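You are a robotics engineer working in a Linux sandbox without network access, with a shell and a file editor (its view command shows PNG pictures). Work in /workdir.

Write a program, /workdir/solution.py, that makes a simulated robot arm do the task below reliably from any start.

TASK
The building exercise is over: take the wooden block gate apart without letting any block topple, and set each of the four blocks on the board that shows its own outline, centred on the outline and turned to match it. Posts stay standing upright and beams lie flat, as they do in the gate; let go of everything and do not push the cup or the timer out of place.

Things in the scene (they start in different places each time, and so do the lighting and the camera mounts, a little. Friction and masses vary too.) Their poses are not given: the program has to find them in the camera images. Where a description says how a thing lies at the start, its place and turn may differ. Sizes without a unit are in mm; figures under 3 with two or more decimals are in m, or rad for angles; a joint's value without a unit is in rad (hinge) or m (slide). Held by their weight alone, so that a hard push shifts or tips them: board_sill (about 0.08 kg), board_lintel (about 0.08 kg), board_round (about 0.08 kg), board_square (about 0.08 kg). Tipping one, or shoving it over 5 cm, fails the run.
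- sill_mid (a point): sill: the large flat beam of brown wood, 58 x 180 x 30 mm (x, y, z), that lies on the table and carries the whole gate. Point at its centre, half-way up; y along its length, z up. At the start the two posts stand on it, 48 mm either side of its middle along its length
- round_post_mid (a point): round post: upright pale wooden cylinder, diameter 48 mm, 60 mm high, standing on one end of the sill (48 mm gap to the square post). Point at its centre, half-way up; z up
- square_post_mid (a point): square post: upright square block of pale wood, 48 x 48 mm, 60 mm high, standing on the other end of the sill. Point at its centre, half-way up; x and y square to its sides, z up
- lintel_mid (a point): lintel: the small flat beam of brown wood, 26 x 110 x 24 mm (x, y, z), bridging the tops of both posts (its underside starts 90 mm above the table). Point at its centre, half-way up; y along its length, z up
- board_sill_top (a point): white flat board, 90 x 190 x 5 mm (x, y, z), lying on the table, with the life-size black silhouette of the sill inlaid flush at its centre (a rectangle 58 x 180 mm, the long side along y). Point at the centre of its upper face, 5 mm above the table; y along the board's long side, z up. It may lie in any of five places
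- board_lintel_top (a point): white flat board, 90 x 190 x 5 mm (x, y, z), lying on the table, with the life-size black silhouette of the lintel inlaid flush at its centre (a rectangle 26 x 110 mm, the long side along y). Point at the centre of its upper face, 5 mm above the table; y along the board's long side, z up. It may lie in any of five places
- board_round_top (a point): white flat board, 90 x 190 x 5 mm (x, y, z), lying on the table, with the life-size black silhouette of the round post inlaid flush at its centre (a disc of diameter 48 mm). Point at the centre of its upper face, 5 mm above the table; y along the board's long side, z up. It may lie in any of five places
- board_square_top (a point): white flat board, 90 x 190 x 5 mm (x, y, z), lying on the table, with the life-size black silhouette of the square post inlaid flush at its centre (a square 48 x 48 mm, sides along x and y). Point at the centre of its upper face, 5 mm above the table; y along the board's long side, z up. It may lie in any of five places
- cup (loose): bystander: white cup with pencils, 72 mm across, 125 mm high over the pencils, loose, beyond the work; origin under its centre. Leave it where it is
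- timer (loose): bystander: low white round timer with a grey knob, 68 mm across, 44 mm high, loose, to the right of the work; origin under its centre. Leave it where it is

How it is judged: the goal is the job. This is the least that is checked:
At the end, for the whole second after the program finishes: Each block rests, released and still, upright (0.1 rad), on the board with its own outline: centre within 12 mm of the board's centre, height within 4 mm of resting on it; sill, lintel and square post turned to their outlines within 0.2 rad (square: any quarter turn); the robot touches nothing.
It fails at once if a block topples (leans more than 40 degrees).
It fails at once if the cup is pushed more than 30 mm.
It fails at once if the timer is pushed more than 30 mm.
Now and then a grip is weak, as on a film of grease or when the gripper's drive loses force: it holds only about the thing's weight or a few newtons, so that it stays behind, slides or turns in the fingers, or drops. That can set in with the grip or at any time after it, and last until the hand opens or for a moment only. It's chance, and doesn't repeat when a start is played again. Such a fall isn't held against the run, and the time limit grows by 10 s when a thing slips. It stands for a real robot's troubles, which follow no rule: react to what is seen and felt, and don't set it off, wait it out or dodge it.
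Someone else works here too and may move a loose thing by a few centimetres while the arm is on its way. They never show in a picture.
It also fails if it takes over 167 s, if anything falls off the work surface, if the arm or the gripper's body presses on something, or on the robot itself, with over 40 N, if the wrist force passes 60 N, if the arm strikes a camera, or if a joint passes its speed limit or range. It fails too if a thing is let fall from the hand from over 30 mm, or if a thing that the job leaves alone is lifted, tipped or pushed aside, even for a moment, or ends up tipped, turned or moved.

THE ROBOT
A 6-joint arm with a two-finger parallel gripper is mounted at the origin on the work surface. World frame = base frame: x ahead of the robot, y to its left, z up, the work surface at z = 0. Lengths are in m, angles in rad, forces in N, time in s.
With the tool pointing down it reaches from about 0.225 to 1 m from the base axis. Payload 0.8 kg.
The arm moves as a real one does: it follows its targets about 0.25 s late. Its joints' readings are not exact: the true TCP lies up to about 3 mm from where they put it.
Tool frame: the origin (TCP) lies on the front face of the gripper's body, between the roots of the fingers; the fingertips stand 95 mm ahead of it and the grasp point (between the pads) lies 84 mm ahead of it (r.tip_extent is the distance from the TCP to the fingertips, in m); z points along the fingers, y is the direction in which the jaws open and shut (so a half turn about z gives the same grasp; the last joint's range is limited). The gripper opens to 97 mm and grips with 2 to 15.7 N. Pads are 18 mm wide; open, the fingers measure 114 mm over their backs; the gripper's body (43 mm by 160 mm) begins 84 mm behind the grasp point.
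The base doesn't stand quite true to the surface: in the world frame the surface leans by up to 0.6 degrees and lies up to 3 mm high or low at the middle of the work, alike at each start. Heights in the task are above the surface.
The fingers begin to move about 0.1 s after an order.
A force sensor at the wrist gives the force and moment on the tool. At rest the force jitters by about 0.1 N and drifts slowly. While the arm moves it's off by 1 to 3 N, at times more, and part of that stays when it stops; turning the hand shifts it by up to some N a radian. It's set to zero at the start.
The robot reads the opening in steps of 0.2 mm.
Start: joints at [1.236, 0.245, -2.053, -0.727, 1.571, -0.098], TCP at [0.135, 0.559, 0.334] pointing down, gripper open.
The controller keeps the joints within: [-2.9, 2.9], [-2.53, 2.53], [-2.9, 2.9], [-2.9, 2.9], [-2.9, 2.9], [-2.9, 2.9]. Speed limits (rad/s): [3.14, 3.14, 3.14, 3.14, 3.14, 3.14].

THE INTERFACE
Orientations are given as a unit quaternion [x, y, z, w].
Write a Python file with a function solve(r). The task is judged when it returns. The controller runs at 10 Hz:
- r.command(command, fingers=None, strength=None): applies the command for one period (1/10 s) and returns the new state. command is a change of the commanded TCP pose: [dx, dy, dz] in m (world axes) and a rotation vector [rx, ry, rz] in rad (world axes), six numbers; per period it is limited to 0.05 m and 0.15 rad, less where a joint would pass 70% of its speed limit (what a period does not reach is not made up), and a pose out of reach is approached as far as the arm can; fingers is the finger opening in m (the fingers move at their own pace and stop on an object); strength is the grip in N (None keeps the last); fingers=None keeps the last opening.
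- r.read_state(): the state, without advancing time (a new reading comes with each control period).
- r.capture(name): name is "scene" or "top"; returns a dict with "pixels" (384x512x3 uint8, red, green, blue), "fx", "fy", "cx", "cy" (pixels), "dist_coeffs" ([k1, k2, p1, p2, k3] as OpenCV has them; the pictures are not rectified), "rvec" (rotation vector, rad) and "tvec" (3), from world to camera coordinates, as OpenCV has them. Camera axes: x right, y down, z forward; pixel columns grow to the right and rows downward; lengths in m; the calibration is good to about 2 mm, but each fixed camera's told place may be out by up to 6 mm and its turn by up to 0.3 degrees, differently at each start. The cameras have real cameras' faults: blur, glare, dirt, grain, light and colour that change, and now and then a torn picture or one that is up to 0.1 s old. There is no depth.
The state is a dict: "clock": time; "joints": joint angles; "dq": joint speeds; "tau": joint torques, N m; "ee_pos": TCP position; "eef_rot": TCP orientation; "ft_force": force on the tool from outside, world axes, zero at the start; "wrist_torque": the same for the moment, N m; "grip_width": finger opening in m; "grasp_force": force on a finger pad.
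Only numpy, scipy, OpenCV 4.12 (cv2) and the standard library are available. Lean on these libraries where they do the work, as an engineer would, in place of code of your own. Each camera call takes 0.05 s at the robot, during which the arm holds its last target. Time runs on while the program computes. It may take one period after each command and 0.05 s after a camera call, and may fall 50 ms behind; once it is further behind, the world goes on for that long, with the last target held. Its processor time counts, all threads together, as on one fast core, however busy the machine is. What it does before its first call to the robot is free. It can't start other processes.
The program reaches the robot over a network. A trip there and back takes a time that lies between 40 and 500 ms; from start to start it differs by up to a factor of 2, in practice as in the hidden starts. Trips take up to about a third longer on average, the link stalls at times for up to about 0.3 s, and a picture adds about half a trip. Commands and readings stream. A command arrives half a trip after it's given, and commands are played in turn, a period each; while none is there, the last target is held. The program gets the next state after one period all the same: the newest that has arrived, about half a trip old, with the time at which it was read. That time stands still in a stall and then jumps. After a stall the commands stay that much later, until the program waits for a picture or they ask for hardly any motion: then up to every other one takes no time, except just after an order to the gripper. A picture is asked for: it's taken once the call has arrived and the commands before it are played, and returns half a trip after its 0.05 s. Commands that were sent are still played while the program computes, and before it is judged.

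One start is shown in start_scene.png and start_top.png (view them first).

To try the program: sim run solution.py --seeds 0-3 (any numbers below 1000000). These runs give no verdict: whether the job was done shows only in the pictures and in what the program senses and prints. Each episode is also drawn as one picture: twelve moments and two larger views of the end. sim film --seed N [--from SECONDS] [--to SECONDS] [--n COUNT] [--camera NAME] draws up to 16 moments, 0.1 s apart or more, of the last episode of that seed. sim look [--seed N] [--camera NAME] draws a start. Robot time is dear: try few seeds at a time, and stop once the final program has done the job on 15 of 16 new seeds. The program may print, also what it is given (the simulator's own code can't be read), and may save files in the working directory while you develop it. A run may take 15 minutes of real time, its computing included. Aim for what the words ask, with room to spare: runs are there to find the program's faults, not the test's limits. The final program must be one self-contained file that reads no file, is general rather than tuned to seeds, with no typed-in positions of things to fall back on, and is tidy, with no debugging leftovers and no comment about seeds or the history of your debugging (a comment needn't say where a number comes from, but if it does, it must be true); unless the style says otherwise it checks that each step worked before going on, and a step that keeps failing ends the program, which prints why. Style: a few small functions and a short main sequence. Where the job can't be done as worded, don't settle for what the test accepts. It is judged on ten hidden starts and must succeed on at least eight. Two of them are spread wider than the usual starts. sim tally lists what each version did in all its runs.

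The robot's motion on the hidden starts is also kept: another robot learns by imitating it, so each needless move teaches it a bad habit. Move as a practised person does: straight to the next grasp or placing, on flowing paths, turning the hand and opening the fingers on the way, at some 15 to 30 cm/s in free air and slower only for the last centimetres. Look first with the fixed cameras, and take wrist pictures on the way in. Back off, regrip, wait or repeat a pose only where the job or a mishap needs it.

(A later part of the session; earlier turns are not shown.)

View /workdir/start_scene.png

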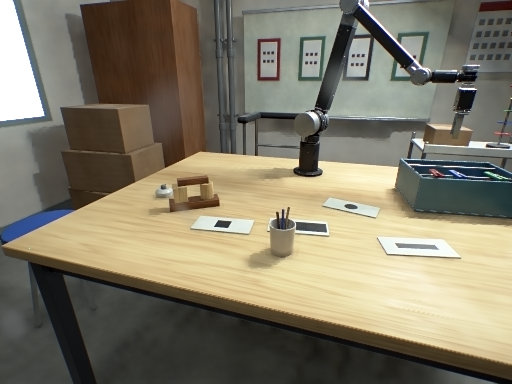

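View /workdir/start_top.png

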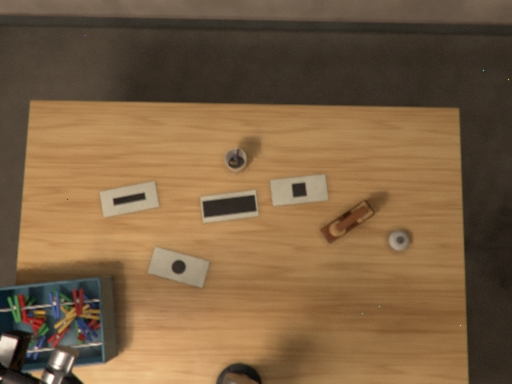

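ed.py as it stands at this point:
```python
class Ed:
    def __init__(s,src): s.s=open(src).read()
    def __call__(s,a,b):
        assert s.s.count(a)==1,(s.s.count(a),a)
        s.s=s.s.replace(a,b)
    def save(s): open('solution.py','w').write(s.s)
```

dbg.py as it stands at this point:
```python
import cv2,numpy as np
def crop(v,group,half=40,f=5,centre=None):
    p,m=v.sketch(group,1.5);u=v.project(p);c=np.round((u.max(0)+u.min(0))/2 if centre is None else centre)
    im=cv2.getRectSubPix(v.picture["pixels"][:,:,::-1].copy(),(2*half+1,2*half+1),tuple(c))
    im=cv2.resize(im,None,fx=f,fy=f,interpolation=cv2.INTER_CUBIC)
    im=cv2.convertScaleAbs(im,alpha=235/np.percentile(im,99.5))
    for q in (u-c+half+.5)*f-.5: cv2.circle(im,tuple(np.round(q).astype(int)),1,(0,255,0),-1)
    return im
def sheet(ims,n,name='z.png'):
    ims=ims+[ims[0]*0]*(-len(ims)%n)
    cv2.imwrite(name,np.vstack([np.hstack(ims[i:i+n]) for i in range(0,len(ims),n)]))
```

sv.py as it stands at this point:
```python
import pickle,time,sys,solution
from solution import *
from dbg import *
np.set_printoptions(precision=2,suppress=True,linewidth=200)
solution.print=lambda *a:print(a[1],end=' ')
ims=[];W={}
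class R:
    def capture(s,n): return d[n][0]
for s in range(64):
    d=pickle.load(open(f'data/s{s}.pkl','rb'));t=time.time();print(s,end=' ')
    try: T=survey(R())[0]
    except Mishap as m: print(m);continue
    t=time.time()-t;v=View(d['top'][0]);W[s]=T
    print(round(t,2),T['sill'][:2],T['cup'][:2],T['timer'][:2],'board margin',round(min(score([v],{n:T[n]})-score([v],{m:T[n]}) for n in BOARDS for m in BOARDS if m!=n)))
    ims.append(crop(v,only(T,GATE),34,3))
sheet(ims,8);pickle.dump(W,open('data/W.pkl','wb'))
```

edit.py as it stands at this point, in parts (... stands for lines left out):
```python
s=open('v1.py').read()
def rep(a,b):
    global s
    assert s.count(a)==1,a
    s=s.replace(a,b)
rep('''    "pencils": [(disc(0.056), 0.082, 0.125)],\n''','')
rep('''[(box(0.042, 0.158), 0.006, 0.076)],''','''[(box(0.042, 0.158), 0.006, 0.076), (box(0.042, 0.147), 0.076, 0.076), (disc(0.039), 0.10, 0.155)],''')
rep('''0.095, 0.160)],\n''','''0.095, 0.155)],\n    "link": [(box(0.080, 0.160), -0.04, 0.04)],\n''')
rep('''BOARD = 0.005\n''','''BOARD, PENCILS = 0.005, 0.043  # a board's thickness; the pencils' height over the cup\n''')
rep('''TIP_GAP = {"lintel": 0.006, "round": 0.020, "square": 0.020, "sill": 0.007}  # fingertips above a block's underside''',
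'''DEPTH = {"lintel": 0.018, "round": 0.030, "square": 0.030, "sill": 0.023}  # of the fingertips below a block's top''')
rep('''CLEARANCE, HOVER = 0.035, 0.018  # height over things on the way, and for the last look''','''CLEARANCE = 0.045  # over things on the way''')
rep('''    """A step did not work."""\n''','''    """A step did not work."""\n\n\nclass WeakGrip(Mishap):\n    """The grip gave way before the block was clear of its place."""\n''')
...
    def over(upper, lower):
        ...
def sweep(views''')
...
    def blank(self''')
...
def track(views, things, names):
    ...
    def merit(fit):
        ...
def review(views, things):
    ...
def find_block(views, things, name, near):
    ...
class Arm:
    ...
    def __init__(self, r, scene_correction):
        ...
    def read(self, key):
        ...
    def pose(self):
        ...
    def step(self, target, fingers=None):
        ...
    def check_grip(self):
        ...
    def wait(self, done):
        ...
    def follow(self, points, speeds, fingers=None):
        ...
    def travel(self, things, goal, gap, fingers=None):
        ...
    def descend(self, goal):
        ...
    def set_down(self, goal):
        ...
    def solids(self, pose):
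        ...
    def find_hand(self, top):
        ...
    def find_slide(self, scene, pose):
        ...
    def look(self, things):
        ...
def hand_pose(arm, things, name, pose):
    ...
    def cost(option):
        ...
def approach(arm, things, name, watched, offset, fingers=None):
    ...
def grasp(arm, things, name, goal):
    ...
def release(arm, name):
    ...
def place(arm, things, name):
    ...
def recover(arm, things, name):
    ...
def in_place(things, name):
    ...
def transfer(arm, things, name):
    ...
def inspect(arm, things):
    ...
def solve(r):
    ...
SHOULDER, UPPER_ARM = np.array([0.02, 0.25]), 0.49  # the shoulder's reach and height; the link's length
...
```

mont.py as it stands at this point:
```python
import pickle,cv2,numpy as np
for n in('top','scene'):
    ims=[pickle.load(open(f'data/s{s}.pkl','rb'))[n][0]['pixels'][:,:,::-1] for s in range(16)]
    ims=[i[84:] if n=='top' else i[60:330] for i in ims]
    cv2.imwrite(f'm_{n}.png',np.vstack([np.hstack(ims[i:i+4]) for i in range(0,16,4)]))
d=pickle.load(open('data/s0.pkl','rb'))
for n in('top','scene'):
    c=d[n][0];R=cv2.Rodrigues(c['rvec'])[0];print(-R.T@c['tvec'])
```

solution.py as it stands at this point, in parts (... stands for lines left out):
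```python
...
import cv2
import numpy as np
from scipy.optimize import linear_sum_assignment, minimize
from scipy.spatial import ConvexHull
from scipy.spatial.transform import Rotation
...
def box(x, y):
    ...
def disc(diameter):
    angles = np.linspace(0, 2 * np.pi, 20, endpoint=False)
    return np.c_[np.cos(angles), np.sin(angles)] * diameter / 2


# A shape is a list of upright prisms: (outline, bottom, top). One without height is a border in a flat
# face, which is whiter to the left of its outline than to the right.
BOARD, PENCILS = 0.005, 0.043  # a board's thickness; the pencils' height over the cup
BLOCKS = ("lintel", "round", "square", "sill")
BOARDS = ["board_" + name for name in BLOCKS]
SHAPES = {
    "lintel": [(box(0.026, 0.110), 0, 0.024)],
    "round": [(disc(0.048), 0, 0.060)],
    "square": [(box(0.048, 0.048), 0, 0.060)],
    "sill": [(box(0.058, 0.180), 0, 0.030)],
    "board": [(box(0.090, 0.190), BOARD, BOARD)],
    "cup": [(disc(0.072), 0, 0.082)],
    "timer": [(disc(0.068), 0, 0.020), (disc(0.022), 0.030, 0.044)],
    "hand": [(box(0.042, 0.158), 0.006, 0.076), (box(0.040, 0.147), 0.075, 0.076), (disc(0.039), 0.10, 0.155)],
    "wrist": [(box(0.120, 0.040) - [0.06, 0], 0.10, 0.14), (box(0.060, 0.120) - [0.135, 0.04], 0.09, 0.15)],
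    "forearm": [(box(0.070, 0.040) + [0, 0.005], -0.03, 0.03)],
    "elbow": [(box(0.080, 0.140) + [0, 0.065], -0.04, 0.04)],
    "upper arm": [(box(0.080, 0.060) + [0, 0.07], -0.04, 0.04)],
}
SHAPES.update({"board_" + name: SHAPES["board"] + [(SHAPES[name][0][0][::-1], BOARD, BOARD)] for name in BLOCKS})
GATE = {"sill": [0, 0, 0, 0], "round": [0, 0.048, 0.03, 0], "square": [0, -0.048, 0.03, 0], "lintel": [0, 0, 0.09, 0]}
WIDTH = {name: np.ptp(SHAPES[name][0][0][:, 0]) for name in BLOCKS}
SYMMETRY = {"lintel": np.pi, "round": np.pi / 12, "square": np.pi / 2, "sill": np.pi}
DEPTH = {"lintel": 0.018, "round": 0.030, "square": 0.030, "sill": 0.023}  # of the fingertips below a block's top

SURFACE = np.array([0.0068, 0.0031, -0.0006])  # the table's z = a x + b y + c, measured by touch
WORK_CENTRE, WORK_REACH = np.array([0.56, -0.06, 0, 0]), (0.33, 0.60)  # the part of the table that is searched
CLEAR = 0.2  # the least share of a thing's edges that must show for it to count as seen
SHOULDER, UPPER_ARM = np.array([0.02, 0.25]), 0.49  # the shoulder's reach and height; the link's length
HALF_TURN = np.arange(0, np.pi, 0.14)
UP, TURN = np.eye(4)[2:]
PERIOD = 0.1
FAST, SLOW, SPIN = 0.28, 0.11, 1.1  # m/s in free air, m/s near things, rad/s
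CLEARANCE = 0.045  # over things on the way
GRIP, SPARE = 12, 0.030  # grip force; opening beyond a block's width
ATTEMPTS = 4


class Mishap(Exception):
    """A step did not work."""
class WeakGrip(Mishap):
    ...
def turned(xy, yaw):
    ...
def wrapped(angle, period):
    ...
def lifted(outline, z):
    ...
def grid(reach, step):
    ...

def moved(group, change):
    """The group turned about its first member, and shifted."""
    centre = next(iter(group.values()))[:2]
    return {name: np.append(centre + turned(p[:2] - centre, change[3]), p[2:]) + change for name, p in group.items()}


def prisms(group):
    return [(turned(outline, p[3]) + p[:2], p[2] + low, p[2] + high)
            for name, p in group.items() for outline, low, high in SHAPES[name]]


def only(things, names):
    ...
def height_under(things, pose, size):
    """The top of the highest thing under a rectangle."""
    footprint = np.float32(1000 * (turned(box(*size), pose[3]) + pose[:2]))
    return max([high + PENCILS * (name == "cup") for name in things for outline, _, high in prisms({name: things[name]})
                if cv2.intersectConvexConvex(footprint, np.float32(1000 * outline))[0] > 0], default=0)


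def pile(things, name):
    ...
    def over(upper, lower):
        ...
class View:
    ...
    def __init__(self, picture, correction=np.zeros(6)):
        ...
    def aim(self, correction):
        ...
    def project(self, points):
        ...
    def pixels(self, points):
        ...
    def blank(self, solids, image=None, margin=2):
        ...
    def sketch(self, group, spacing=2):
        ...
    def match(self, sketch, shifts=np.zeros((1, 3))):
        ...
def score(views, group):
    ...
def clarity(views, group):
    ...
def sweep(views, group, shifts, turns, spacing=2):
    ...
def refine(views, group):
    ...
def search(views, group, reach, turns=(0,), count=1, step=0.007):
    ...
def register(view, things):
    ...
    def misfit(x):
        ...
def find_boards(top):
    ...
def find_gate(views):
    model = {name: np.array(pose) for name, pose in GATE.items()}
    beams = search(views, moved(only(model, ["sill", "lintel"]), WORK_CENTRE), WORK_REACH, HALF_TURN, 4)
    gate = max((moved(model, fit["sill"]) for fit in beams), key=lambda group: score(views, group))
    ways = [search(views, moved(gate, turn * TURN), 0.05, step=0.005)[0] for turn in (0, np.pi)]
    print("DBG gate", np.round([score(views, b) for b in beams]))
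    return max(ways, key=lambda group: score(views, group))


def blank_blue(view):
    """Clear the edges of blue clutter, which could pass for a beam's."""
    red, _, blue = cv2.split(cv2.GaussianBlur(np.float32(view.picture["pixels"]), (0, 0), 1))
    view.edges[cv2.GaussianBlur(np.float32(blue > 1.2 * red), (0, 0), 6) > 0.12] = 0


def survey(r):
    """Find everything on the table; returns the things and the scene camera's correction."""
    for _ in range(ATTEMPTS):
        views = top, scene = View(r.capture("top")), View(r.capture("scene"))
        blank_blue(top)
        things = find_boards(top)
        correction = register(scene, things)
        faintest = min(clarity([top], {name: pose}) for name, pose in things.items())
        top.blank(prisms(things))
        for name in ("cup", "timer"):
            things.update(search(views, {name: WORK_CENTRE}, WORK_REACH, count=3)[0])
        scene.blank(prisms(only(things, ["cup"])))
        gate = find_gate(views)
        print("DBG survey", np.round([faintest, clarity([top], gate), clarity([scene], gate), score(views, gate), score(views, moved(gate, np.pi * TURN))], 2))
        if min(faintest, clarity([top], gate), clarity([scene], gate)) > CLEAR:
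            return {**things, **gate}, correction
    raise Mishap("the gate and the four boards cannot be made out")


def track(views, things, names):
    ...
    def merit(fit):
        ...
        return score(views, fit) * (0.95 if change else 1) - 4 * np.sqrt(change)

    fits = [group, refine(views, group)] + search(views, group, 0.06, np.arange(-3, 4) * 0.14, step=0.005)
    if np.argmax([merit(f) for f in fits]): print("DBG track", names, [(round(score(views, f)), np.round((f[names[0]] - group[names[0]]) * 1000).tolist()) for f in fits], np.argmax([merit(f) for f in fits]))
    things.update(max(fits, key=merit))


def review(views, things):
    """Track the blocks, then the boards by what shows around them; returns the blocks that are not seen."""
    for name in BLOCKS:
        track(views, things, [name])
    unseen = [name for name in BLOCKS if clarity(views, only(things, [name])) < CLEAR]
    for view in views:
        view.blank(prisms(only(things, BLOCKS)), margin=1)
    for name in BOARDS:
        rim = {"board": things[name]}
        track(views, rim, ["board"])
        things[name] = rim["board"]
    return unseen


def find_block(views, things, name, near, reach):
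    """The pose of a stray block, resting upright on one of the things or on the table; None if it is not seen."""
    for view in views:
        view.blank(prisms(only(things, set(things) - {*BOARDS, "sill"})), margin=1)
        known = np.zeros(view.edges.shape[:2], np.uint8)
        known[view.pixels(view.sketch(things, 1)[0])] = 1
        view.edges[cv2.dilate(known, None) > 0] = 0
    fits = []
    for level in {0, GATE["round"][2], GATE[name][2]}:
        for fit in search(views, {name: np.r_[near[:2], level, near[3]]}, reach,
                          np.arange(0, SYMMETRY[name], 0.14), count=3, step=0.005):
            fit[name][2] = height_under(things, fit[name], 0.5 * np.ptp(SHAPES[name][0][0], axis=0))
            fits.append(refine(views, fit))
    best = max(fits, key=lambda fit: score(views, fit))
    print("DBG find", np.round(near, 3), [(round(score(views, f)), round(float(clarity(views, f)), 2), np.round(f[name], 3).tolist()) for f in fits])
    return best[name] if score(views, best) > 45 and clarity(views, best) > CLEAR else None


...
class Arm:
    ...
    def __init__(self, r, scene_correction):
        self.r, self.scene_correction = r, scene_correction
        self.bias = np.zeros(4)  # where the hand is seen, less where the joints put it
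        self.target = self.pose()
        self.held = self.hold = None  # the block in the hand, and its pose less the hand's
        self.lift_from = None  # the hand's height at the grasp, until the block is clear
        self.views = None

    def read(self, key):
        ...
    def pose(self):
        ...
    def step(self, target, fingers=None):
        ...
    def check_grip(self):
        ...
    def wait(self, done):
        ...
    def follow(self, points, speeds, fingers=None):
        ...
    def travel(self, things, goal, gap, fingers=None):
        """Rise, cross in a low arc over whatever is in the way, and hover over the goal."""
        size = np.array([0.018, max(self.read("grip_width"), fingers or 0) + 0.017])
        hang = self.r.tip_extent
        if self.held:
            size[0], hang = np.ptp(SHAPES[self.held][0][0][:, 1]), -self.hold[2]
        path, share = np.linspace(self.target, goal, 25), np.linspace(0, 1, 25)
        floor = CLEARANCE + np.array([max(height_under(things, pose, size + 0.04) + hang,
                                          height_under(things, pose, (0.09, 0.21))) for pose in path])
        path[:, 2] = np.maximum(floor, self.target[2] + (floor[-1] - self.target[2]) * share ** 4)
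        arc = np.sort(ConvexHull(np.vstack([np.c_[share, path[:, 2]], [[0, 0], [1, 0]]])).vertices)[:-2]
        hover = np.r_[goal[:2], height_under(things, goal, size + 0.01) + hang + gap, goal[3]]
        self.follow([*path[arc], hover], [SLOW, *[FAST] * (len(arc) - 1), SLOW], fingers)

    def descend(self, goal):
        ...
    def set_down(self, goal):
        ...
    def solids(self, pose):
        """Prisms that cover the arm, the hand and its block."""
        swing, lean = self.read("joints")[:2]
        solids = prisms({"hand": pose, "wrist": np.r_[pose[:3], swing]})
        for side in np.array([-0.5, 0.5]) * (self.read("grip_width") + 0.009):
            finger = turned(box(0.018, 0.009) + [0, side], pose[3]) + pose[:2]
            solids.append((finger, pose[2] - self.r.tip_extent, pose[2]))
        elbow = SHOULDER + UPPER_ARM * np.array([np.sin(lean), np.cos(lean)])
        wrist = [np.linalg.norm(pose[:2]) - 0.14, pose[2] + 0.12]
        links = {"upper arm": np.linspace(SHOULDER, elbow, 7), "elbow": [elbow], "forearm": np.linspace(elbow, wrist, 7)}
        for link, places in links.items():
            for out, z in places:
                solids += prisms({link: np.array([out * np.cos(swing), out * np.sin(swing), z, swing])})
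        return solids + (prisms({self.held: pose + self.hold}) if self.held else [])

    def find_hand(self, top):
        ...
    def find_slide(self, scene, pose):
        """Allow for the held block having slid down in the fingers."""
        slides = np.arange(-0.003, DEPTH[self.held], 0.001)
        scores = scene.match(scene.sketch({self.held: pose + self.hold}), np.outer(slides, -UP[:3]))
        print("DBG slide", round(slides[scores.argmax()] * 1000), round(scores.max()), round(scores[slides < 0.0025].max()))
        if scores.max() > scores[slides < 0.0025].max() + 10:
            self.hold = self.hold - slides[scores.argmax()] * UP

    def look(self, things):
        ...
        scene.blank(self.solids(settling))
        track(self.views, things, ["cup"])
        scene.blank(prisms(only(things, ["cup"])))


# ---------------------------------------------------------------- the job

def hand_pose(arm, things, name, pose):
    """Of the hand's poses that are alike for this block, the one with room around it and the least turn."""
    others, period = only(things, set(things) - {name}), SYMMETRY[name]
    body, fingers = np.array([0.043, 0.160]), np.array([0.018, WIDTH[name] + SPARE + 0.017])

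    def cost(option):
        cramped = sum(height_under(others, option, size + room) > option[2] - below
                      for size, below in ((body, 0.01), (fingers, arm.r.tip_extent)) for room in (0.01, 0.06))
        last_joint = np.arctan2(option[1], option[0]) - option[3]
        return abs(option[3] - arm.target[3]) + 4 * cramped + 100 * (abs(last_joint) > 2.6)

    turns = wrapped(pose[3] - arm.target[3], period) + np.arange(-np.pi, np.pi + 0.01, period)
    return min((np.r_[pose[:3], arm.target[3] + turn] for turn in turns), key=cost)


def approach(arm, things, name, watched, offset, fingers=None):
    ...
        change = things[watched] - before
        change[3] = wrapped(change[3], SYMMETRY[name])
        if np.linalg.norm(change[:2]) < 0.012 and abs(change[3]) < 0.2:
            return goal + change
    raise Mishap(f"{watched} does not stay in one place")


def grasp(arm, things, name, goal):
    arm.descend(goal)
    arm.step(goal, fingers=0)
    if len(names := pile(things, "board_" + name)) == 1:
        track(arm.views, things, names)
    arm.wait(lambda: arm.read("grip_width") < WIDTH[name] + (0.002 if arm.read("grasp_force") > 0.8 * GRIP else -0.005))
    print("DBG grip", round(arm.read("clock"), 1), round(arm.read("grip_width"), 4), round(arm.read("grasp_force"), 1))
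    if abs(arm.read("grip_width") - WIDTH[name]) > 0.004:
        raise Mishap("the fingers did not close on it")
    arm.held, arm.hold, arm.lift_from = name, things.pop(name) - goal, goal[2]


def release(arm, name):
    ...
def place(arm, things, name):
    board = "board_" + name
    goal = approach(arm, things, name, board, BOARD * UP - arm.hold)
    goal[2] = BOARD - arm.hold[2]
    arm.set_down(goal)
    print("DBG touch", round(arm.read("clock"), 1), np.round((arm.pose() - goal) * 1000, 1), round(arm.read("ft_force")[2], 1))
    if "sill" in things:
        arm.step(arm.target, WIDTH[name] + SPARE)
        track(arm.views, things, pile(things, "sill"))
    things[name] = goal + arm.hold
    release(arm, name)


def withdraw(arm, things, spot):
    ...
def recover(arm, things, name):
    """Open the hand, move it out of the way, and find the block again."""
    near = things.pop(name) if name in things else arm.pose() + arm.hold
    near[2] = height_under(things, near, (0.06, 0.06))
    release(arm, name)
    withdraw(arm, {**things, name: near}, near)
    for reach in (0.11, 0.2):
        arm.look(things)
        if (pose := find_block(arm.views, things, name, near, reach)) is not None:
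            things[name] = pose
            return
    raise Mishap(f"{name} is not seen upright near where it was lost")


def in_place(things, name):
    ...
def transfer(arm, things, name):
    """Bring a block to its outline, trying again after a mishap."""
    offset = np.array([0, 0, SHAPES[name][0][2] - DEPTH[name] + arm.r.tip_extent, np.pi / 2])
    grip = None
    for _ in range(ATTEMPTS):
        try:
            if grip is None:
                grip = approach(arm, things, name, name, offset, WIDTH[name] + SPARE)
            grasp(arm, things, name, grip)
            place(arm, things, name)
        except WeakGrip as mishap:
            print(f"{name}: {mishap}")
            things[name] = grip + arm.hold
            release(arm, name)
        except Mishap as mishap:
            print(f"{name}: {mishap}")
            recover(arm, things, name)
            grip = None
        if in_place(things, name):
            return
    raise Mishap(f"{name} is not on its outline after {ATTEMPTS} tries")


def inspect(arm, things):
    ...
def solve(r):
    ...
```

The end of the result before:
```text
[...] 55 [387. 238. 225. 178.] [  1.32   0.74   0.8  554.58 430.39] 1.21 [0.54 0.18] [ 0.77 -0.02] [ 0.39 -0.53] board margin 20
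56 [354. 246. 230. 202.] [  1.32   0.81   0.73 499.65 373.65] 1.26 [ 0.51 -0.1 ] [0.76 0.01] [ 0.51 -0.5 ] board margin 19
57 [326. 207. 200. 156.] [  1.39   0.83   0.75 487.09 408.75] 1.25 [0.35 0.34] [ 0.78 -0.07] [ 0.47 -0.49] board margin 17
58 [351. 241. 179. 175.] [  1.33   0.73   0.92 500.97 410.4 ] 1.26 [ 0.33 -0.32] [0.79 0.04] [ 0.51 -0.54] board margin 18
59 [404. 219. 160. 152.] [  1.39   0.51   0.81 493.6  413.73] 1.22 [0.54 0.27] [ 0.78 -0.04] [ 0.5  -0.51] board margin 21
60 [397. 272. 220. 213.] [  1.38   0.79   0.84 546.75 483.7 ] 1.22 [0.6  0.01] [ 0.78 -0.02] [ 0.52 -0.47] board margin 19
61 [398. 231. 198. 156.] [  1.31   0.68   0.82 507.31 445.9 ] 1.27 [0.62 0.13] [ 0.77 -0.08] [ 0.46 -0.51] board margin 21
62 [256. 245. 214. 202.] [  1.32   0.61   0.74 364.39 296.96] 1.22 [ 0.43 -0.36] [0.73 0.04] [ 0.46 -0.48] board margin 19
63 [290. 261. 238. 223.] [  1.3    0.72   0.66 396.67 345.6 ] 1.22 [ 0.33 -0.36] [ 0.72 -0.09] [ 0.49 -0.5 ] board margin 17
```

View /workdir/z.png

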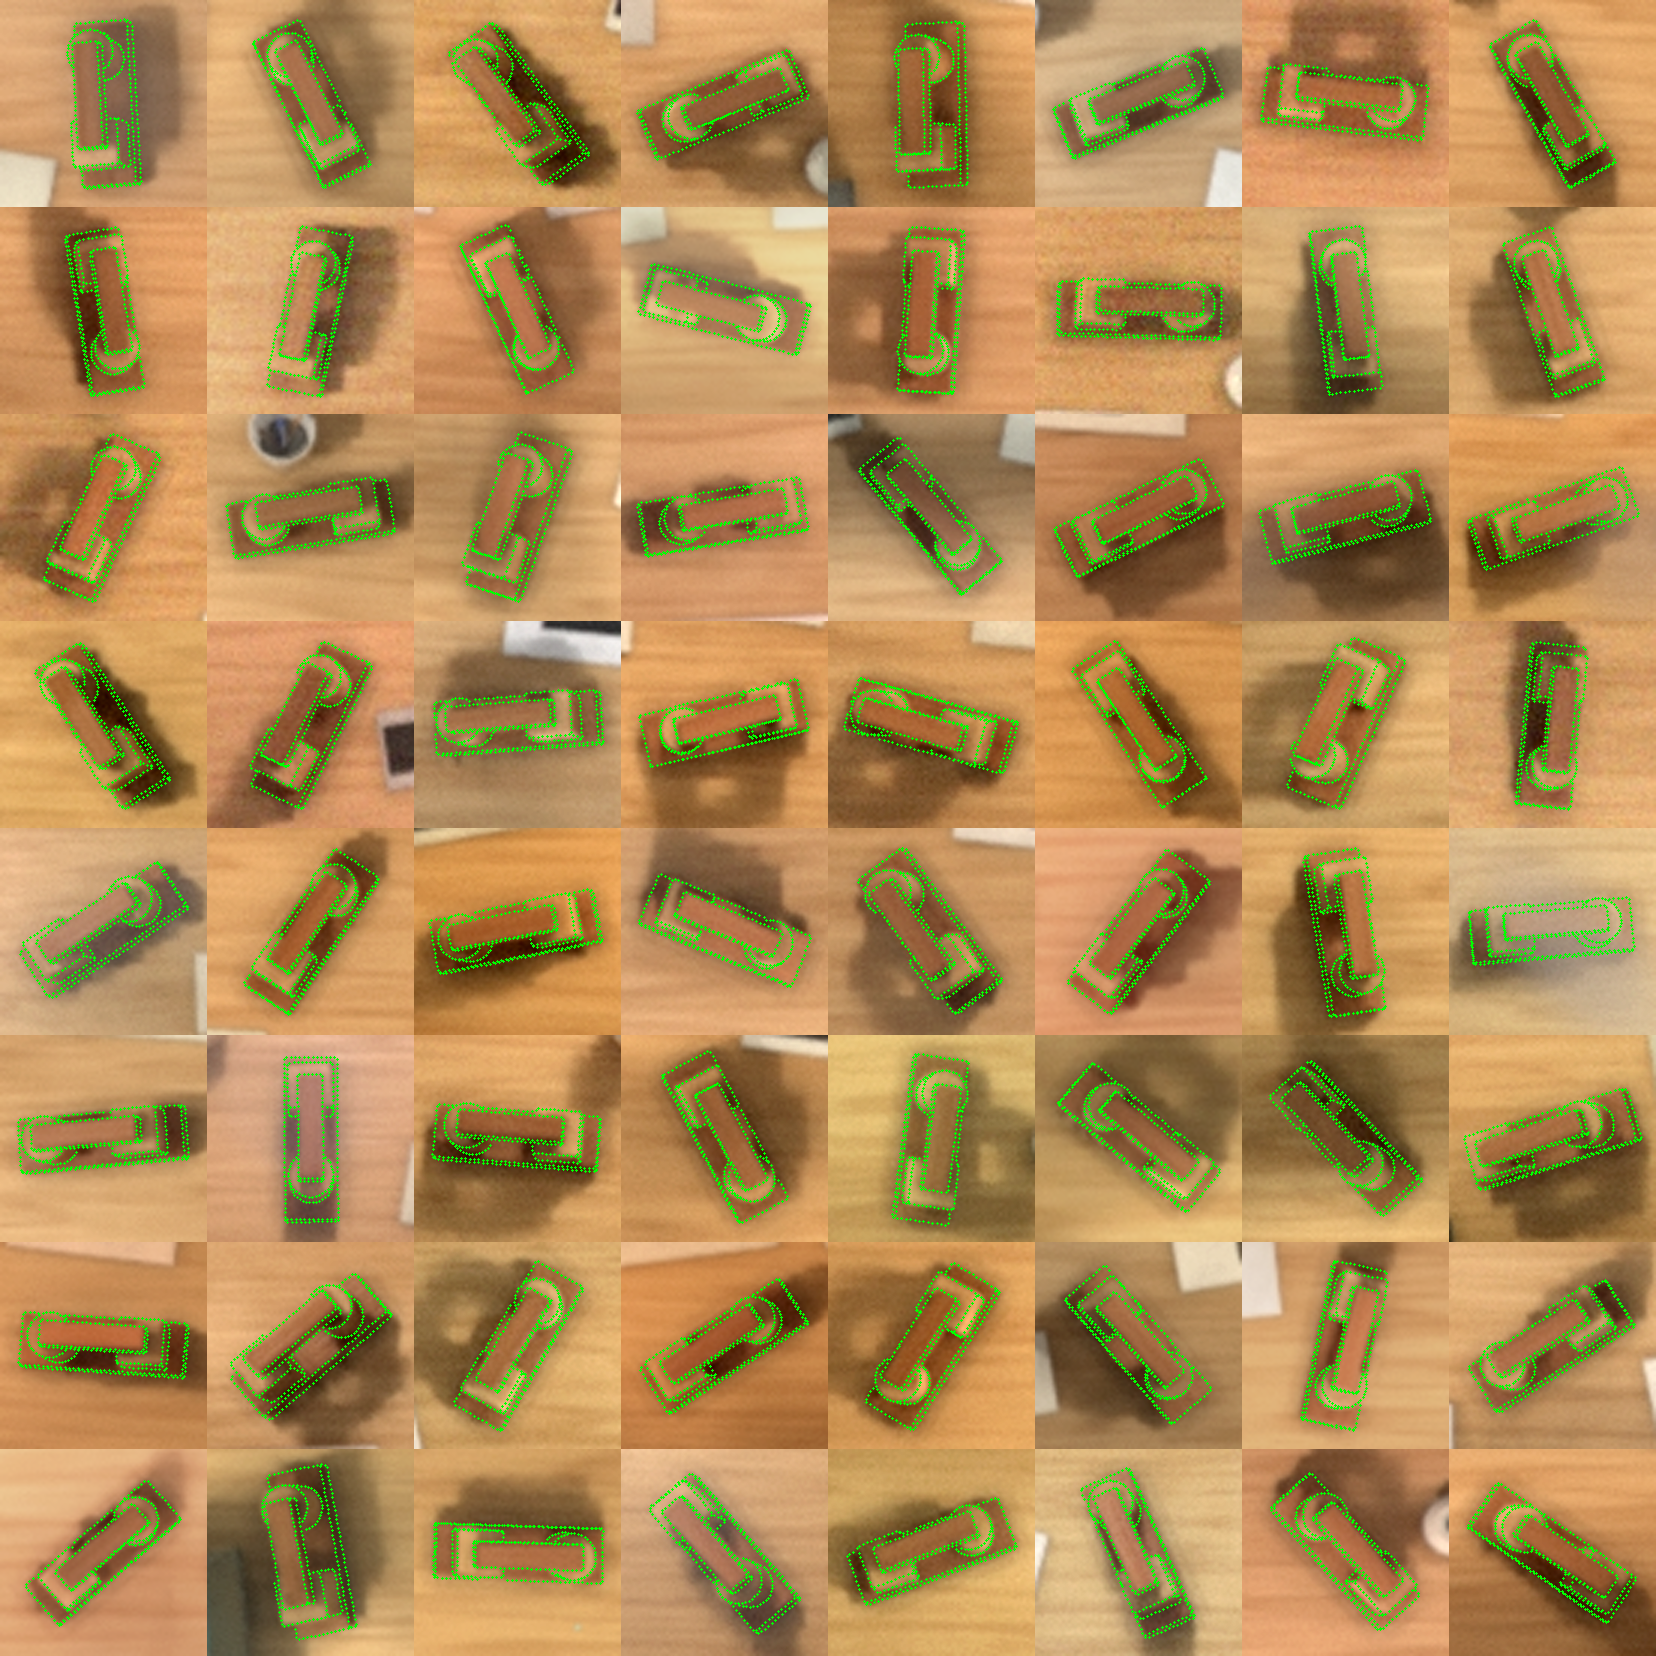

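```bash
cd /workdir; cp solution.py v7.py; cp data/W.pkl data/W0.pkl; cat > edit7.py <<'E'
from ed import Ed
rep=Ed('v7.py')
rep('np.array([0.56, -0.06, 0, 0]), (0.33, 0.60)','np.array([0.52, -0.02, 0, 0]), np.array([0.31, 0.54])')
rep('''        top.blank(prisms(things))
        for name in ("cup", "timer"):
            things.update(search(views, {name: WORK_CENTRE}, WORK_REACH, count=3)[0])
        scene.blank(prisms(only(things, ["cup"])))
''','''        top.blank(prisms(things))
        for name in ("cup", "timer"):
            things.update(search(views, {name: WORK_CENTRE}, WORK_REACH + 0.12, count=3)[0])
        for view in views:
            view.blank(prisms(things))
''')
rep('np.round([score(views, b) for b in beams])','np.round([score(views, b) for b in beams] + [abs(score(views, ways[0]) - score(views, ways[1]))])')
rep.save()
E
python3 edit7.py;  OMP_NUM_THREADS=1 python3 sv.py | cut -c1-78; cat > cl.py <<'E'
import pickle
from solution import *
W=pickle.load(open('data/W.pkl','rb'));W0=pickle.load(open('data/W0.pkl','rb'))
print(sorted([(round(float(np.linalg.norm((W[s][n]-W0[s][n])[:2])*1e3),1),s,n) for s in W for n in W[s]])[-8:])
out=[]
for s,T in W.items():
    for n in('sill','board_sill','board_lintel'):
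        d=np.abs(turned(T['cup'][:2]-T[n][:2],-T[n][3]));out.append((round(float(np.linalg.norm(np.maximum(d-[.08,.0215],0))*1e3)),s,n,np.round(d*1e3).tolist()))
print(sorted(out)[:8])
P=np.array([T[n][:2] for T in W.values() for n in BOARDS+['sill']]);print(P.min(0),P.max(0),np.linalg.norm(P,axis=1).min(),np.sort(np.linalg.norm(P-[.35,.42],axis=1))[:5])
E
python3 cl.py
```

```text
0 [308. 166. 149. 130.  46.] [  1.38   0.64   0.67 418.64 366.89] 1.22 [0.56 0
1 [299. 206. 186. 150.  58.] [  1.33   0.76   0.71 422.37 356.07] 1.05 [ 0.59 
2 [404. 218. 189. 146.  80.] [  1.25   0.48   0.93 534.5  450.22] 1.07 [0.53 0
3 [397. 243. 210. 190.  41.] [  1.27   0.62   1.07 518.15 474.84] 1.04 [ 0.52 
4 [309. 224. 204. 198.  77.] [  1.29   0.74   0.88 488.42 409.28] 1.08 [0.43 0
5 [415. 269. 209. 158.  25.] [  1.38   0.8    0.83 493.51 465.44] 1.06 [ 0.59 
6 [266. 143. 115. 107. 151.] [  1.18   0.57   0.95 456.84 306.24] 1.04 [ 0.65 
7 [345. 218. 211. 168.  69.] [  1.34   0.78   0.87 466.61 387.72] 1.06 [ 0.56 
8 [261. 235. 194. 160.  59.] [  1.26   0.66   0.84 371.06 307.75] 1.07 [ 0.63 
9 [215. 177. 165. 124.  68.] [  1.21   0.29   0.82 308.14 236.54] 1.05 [0.48 0
10 [249. 216. 206. 196.  42.] [  1.27   0.72   0.73 384.04 328.44] 1.03 [ 0.48
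11 [409. 189. 159. 153.  94.] [  1.3    0.68   0.93 575.23 481.61] 1.04 [0.44 
12 [326. 187. 155. 133.  65.] [  1.38   0.73   0.77 442.97 380.3 ] 1.07 [0.51 
13 [325. 179. 158. 111.  59.] [  1.19   0.43   0.93 402.48 343.14] 1.08 [ 0.59
14 [225. 158. 117. 107.  41.] [  1.34   0.55   0.49 292.62 250.27] 1.13 [ 0.48
15 [275. 184. 152. 149.  45.] [  1.4    0.63   0.81 388.55 337.6 ] 1.09 [ 0.56
16 [266. 144. 131. 125.  45.] [  1.28   0.59   0.74 357.14 308.6 ] 1.08 [0.59 
17 [388. 200. 169. 164.  32.] [  1.29   0.77   0.9  518.08 481.41] 1.08 [ 0.62
18 [299. 251. 250. 173.  69.] [  1.33   0.76   0.84 465.98 389.99] 1.06 [0.6  
19 [331. 221. 189. 160.  21.] [  1.31   0.56   0.82 379.06 350.32] 1.05 [ 0.55
20 [334. 224. 197. 144. 102.] [  1.28   0.66   0.86 467.24 358.22] 1.04 [ 0.58
21 [328. 197. 157. 140.  11.] [  1.35   0.59   0.65 413.19 397.24] 1.09 [ 0.56
22 [350. 248. 235. 173.  43.] [  1.32   0.62   0.9  458.89 413.85] 1.08 [ 0.56
23 [352. 193. 164. 156.  38.] [  1.34   0.45   0.91 435.93 395.39] 1.09 [ 0.5 
24 [439. 259. 197. 141.  76.] [  1.39   0.74   0.87 537.62 458.1 ] 1.1 [0.53 0
25 [308. 136. 127. 126.  77.] [  1.19   0.65   0.81 447.51 364.93] 1.08 [0.6 0
26 [447. 185. 174. 168. 111.] [  1.33   0.58   0.96 618.78 512.33] 1.09 [0.55 
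27 [361. 178. 169. 167.  47.] [  1.35   0.63   0.89 479.67 426.36] 1.07 [ 0.45
28 [479. 284. 205. 183.  49.] [  1.33   0.74   0.93 612.52 559.09] 1.08 [0.42 
29 [266. 243. 204. 148.  72.] [  1.34   0.78   0.58 392.48 315.44] 1.08 [ 0.51
30 [359. 219. 193. 129.  86.] [  1.36   0.83   0.9  532.02 440.78] 1.12 [0.61 
31 [258. 202. 127. 120.  61.] [  1.19   0.54   0.89 336.46 272.5 ] 1.08 [ 0.51
32 [335. 214. 186. 149.  80.] [  1.37   0.53   0.97 438.16 363.25] 1.11 [0.54 
33 [384. 217. 217. 210.  75.] [  1.34   0.87   0.87 504.77 429.74] 1.08 [ 0.58
34 [464. 282. 224. 174.  67.] [  1.33   0.72   0.9  582.54 511.63] 1.11 [0.45 
35 [254. 155. 149. 148.  66.] [  1.35   0.64   0.74 364.   289.87] 1.06 [ 0.52
36 [410. 261. 251. 195. 101.] [  1.36   0.75   0.92 571.12 477.57] 1.22 [0.42 
37 [323. 239. 202. 187.  90.] [  1.36   0.7    0.78 454.82 366.62] 1.07 [0.45 
38 [284. 234. 178. 155.  48.] [  1.34   0.71   0.63 371.54 320.04] 1.08 [ 0.54
39 [246. 207. 153. 130.  51.] [  1.39   0.36   0.78 338.26 285.88] 1.1 [ 0.56 
40 [507. 308. 233. 225.  40.] [  1.36   0.7    0.93 623.25 579.35] 1.08 [0.51 
41 [394. 241. 236. 216.  45.] [  1.37   0.63   0.94 496.43 449.69] 1.09 [ 0.61
42 [450. 217. 173. 159.  63.] [  1.35   0.67   0.99 585.12 520.71] 1.06 [0.6  
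43 [289. 228. 197. 154.  42.] [  1.29   0.68   0.77 380.54 332.76] 1.09 [ 0.4 
44 [297. 166. 158. 153.  91.] [  1.3    0.7    0.79 424.36 330.65] 1.08 [ 0.42
45 [239. 134. 114.  99.  71.] [  1.2    0.63   0.51 326.43 256.78] 1.1 [ 0.41 
46 [354. 267. 230. 221. 124.] [  1.27   0.62   0.9  536.13 407.8 ] 1.09 [0.58 
47 [380. 214. 183. 146. 101.] [  1.27   0.54   0.95 537.62 432.49] 1.06 [0.44 
48 [442. 258. 238. 181.  28.] [  1.34   0.84   0.7  522.13 495.28] 1.05 [0.55 
49 [333. 179. 142. 141.  51.] [  1.3    0.59   0.85 446.59 394.24] 1.05 [0.64 
50 [315. 253. 196. 181.  82.] [  1.33   0.68   0.82 458.65 369.52] 1.05 [ 0.52
51 [408. 293. 164. 154.  82.] [  1.32   0.73   0.78 516.59 425.55] 1.05 [0.44 
52 [351. 278. 215. 163.  96.] [  1.37   0.8    0.94 515.95 419.72] 1.06 [0.56 
53 [285. 187. 176. 163.  58.] [  1.37   0.61   0.71 389.92 321.07] 1.07 [ 0.5 
54 [399. 179. 177. 158.  91.] [  1.33   0.8    0.89 530.34 434.45] 1.06 [ 0.52
55 [381. 235. 199. 184. 123.] [  1.32   0.75   0.8  556.52 429.06] 1.12 [0.54 
56 [353. 228. 223. 195. 126.] [  1.32   0.8    0.72 499.97 370.4 ] 1.07 [ 0.51
57 [323. 216. 159. 138.  74.] [  1.39   0.84   0.75 486.85 413.16] 1.06 [0.35 
58 [352. 209. 179. 156.  87.] [  1.33   0.73   0.9  497.31 410.14] 1.07 [ 0.33
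59 [344. 221. 161. 157.  52.] [  1.39   0.51   0.86 423.43 368.47] 1.08 [0.54 
60 [404. 263. 256. 223.  58.] [  1.37   0.79   0.84 552.78 487.18] 1.09 [0.6  
61 [372. 229. 199. 162.  66.] [  1.31   0.68   0.86 480.69 408.2 ] 1.1 [0.62 0
62 [256. 231. 227. 219.  63.] [  1.32   0.6    0.75 365.53 299.2 ] 1.05 [ 0.43
63 [290. 222. 157. 136.  50.] [  1.3    0.74   0.65 396.83 347.81] 1.04 [ 0.33
[(1.7, 12, 'cup'), (1.9, 31, 'cup'), (2.2, 6, 'timer'), (3.9, 40, 'cup'), (5.3, 36, 'cup'), (5.4, 50, 'cup'), (8.5, 59, 'cup'), (9.1, 63, 'cup')]
[(14, 17, 'sill', [94.0, 15.0]), (54, 25, 'board_sill', [118.0, 60.0]), (57, 61, 'board_sill', [111.0, 70.0]), (95, 12, 'board_sill', [113.0, 111.0]), (101, 5, 'sill', [141.0, 102.0]), (103, 10, 'board_lintel', [118.0, 118.0]), (108, 60, 'sill', [156.0, 99.0]), (109, 27, 'board_lintel', [137.0, 114.0])]
[ 0.2925 -0.3822] [0.7097 0.4035] 0.42066844426460137 [0.07600658 0.08142788 0.09965711 0.11174301 0.11771737]
```

```bash
cd /workdir; cp solution.py v8.py; cat > edit8.py <<'E'
from ed import Ed
rep=Ed('v8.py');s=rep.s
rep(s[s.index('def blank_blue('):s.index('def survey(')],'''def find_bin(top):
    """The blue bin beside the work. Its shape is its silhouette cast on the table, which holds its footprint."""
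    red, _, blue = cv2.split(cv2.GaussianBlur(np.float32(top.picture["pixels"]), (0, 0), 1))
    patches, _ = cv2.findContours(cv2.dilate(np.uint8(blue > 1.15 * red), None), cv2.RETR_EXTERNAL, cv2.CHAIN_APPROX_SIMPLE)
    hull = max(map(cv2.convexHull, patches), key=cv2.contourArea, default=None)
    if hull is None or cv2.contourArea(hull) < 3000:
        return {}
    outline = cv2.perspectiveTransform(np.float64(hull), np.linalg.inv(top.matrix[:, [0, 1, 3]]))
    SHAPES["bin"] = [(outline[:, 0], 0, BIN)]
    return {"bin": np.zeros(4)}


''')
rep('''        blank_blue(top)\n''','''        clutter = find_bin(top)\n        top.blank(prisms(clutter), margin=4)\n''')
rep('return {**things, **gate}, correction','return {**things, **gate, **clutter}, correction')
rep('''BOARD, PENCILS = 0.005, 0.043  # a board's thickness; the pencils' height over the cup\n''','''BOARD, BIN = 0.005, 0.15  # heights\n''')
rep('''    "timer":''','''    "pencils": [(disc(0.056), 0.082, 0.125)],\n    "timer":''')
s=rep.s
rep(s[s.index('    return max([high + PENCILS'):s.index('def pile(')],'''    solids = prisms({**things, "pencils": things["cup"]} if "cup" in things else things)
    return max([high for outline, _, high in solids
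                if cv2.intersectConvexConvex(footprint, np.float32(1000 * outline))[0] > 0], default=0)


''')
rep('''def prisms(group):''','''def carried(hand, hold):
    """The pose of a block, from the hand's pose and the block's pose in the hand."""
    return hand + np.append(turned(hold[:2], hand[3]), hold[2:])


def prisms(group):''')
rep("and its pose less the hand's","and its pose in the hand")
rep('prisms({self.held: pose + self.hold})','prisms({self.held: carried(pose, self.hold)})')
rep('sketch({self.held: pose + self.hold})','sketch({self.held: carried(pose, self.hold)})')
rep('np.ptp(SHAPES[self.held][0][0][:, 1]), -self.hold[2]','LENGTH[self.held] + 2 * abs(self.hold[0]), -self.hold[2]')
rep('''SYMMETRY =''','''LENGTH = {name: np.ptp(SHAPES[name][0][0][:, 1]) for name in BLOCKS}\nSYMMETRY =''')
rep('0.5 * np.ptp(SHAPES[name][0][0], axis=0)','(WIDTH[name] / 2, LENGTH[name] / 2)')
rep('''def review(''','''def track_gate(views, things):
    """Track what is left of the gate; with both posts' tops bare, make sure which is which."""
    names = pile(things, "sill")
    track(views, things, names)
    if {"round", "square"} <= set(names):
        swapped = {**only(things, names), "round": things["square"], "square": things["round"]}
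        print("DBG swap", round(score(views, swapped) - score(views, only(things, names))))
        if score(views, swapped) > score(views, only(things, names)) + 15:
            things.update(swapped)


def review(''')
s=rep.s
rep(s[s.index('def hand_pose('):s.index('def grasp(')],'''def crowding(arm, things, name, hand):
    """0 if the hand has ample room at a pose, and up to 3 if it would touch something."""
    others = only(things, set(things) - {name})
    body, fingers = np.array([0.043, 0.160]), np.array([0.018, WIDTH[name] + SPARE + 0.017])
    return sum(height_under(others, hand, body + 2 * room) > hand[2] - 0.005
               or height_under(others, hand, fingers + 2 * room) > hand[2] - arm.r.tip_extent
               for room in (0, 0.008, 0.02))


def hand_pose(arm, things, name, spot, hold):
    """Of the hand's poses that put a block on a spot (itself or its board), the one with room and the least turn."""
    x, y, z, yaw = things[spot] + BOARD * UP * (spot in BOARDS)
    period, now = SYMMETRY[name], arm.target[3]
    yaws = now + wrapped(yaw - hold[3] - now, period) + np.arange(-np.pi, np.pi + 0.01, period)
    poses = [np.r_[[x, y] - turned(hold[:2], yaw), z - hold[2], yaw]
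             for yaw in yaws if abs(np.arctan2(y, x) - yaw) < WRIST_RANGE]
    return min(poses, key=lambda pose: 4 * crowding(arm, things, name, pose) + abs(pose[3] - now))


def choose_hold(arm, things, name):
    """A block is gripped across its middle; a beam further along if the hand has no room there."""
    def cost(hold):
        poses = [hand_pose(arm, things, name, spot, hold) for spot in (name, "board_" + name)]
        return (sum(crowding(arm, things, name, pose) ** 2 for pose in poses)
                + 60 * abs(hold[0]) + 0.1 * abs(poses[0][3] - arm.target[3]))

    z = DEPTH[name] - SHAPES[name][0][2] - arm.r.tip_extent
    holds = [np.array([along, 0, z, np.pi / 2]) for along in np.arange(-3, 4) * 0.016
             if abs(along) < LENGTH[name] / 2 - 0.02]
    return min(holds, key=cost) if len(holds) > 1 else holds[0]


def approach(arm, things, name, spot, fingers=None):
    """Hover over a block or its board, following it if someone has moved it; returns the hand's goal below."""
    goal = hand_pose(arm, things, name, spot, arm.hold)
    for _ in range(ATTEMPTS):
        arm.travel(things, goal, DEPTH[name] - 0.003, fingers)
        arm.look(things)
        if len(names := pile(things, spot)) > 1:
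            track(arm.views, things, names)
        track(arm.views, things, [spot])
        print("DBG clarity", spot, round(clarity(arm.views, only(things, [spot])), 2), arm.hold[0])
        goal = hand_pose(arm, things, name, spot, arm.hold)
        if np.linalg.norm((goal - arm.target)[:2]) < 0.012 and abs((goal - arm.target)[3]) < 0.2:
            if crowding(arm, things, name, goal) == 3:
                raise Mishap("the hand has no room")
            return goal
    raise Mishap(f"{spot} does not stay in one place")


''')
rep('''    arm.held, arm.hold, arm.lift_from = name, things.pop(name) - goal, goal[2]''','''    arm.held, arm.lift_from = name, goal[2]
    del things[name]''')
rep('''    board = "board_" + name
    goal = approach(arm, things, name, board, BOARD * UP - arm.hold)
    goal[2] = BOARD - arm.hold[2]
''','''    goal = approach(arm, things, name, "board_" + name)
''')
rep('''        track(arm.views, things, pile(things, "sill"))
    things[name] = goal + arm.hold''','''        track_gate(arm.views, things)
    things[name] = carried(goal, arm.hold)''')
rep('else arm.pose() + arm.hold','else carried(arm.pose(), arm.hold)')
rep('''    offset = np.array([0, 0, SHAPES[name][0][2] - DEPTH[name] + arm.r.tip_extent, np.pi / 2])\n''','')
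rep('''                grip = approach(arm, things, name, name, offset, WIDTH[name] + SPARE)
''','''                arm.hold = choose_hold(arm, things, name)
                grip = approach(arm, things, name, name, WIDTH[name] + SPARE)
                if clarity(arm.views, only(things, [name])) < CLEAR:
                    raise Mishap("it is not seen under the hand")
''')
rep('things[name] = grip + arm.hold','things[name] = carried(grip, arm.hold)')
rep('''CLEARANCE = ''','''WRIST_RANGE = 2.6  # of the hand's yaw about the arm's bearing\nCLEARANCE = ''')
rep.save()
E
python3 edit8.py; cat > t11.py <<'E'
import pickle
from solution import *
from dbg import *
ims=[]
for s in range(64):
    v=View(pickle.load(open(f'data/s{s}.pkl','rb'))['top'][0]);im=v.picture['pixels'][:,:,::-1].copy()
    if find_bin(v): cv2.polylines(im,[np.int32(np.round(v.project(lifted(SHAPES['bin'][0][0],0))))],True,(0,255,0))
    else: print('none',s)
    ims.append(cv2.resize(im[240:,:170],None,fx=1.4,fy=1.4))
sheet(ims,8)
E
python3 t11.py
```

View /workdir/z.png

```text
none 3
none 9
none 32
none 37
none 40
none 48
none 51
```

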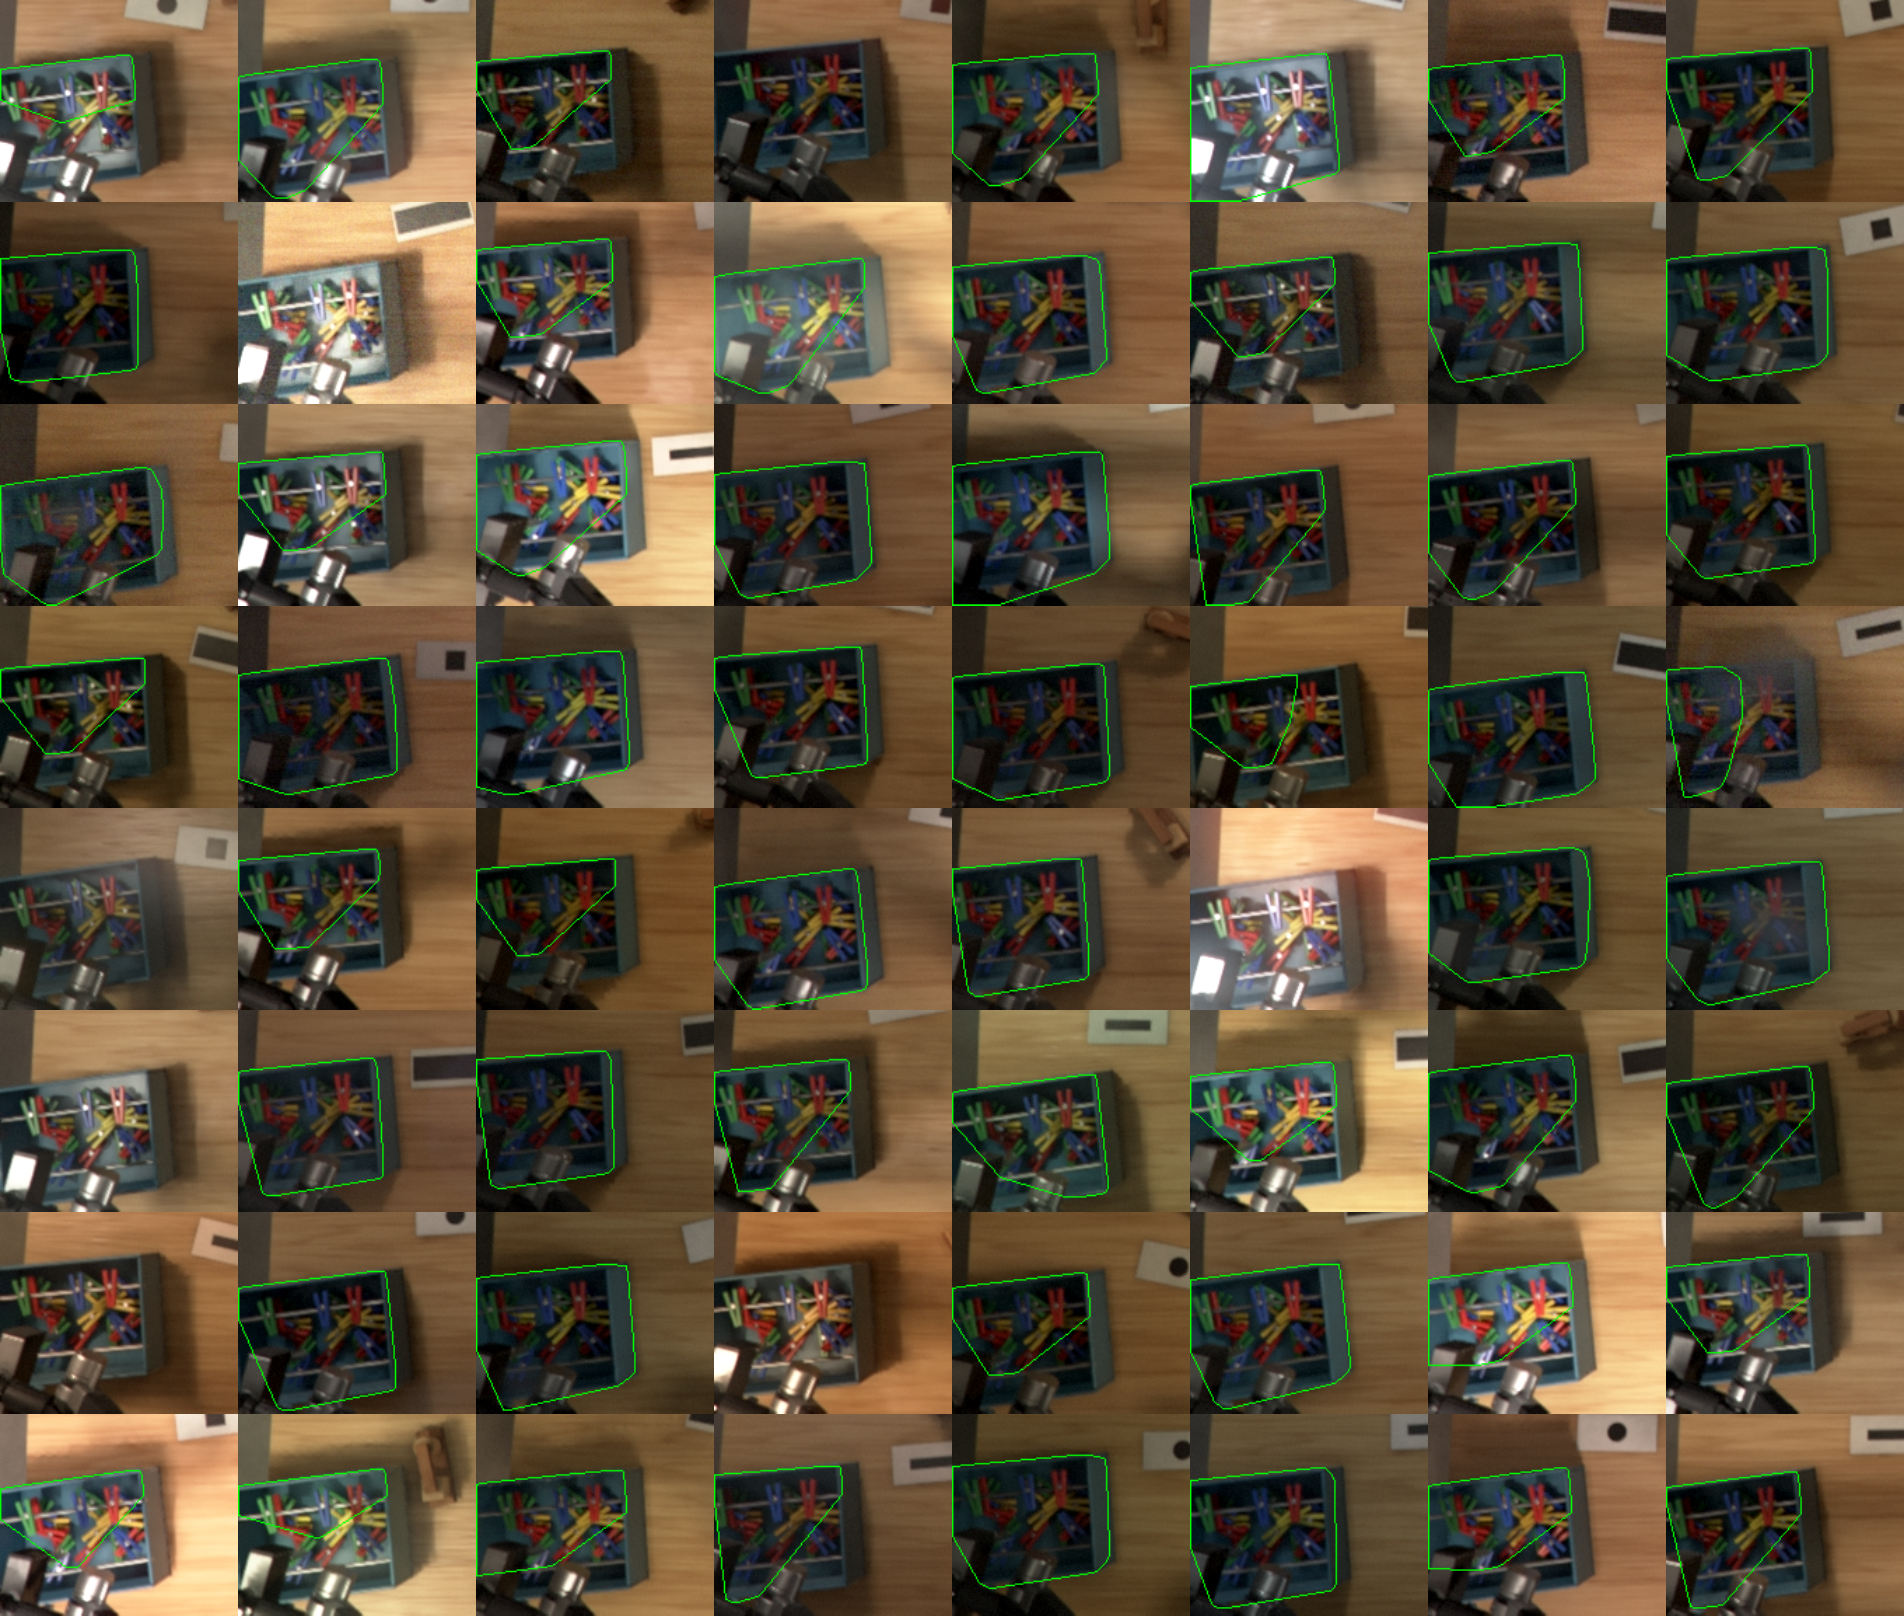

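```bash
cd /workdir; cat > t12.py <<'E'
import pickle
from solution import *
from scipy.optimize import differential_evolution as de
V=[]
for s in (1,7,12,20):
    d=pickle.load(open(f'data/s{s}.pkl','rb'));t,c=View(d['top'][0]),View(d['scene'][0]);register(c,find_boards(t));V+=[t,c]
def f(x):
    SHAPES['bin']=[(box(x[0],x[1]),0,x[2])]
    c=np.array(x[3:5])+turned(np.array([-x[0]/2,x[1]/2]),x[5])
    return -score(V,{'bin':np.r_[c,0,x[5]]})
r=de(f,[(.2,.3),(.28,.5),(.12,.17),(.32,.37),(.4,.45),(0,.2)],seed=0,maxiter=60,polish=False);print(r.x,r.fun)
E
OMP_NUM_THREADS=1 python3 t12.py
```

```text
[0.25797146 0.34622875 0.12712905 0.34644799 0.42549102 0.11639523] -2754.028076171875
```

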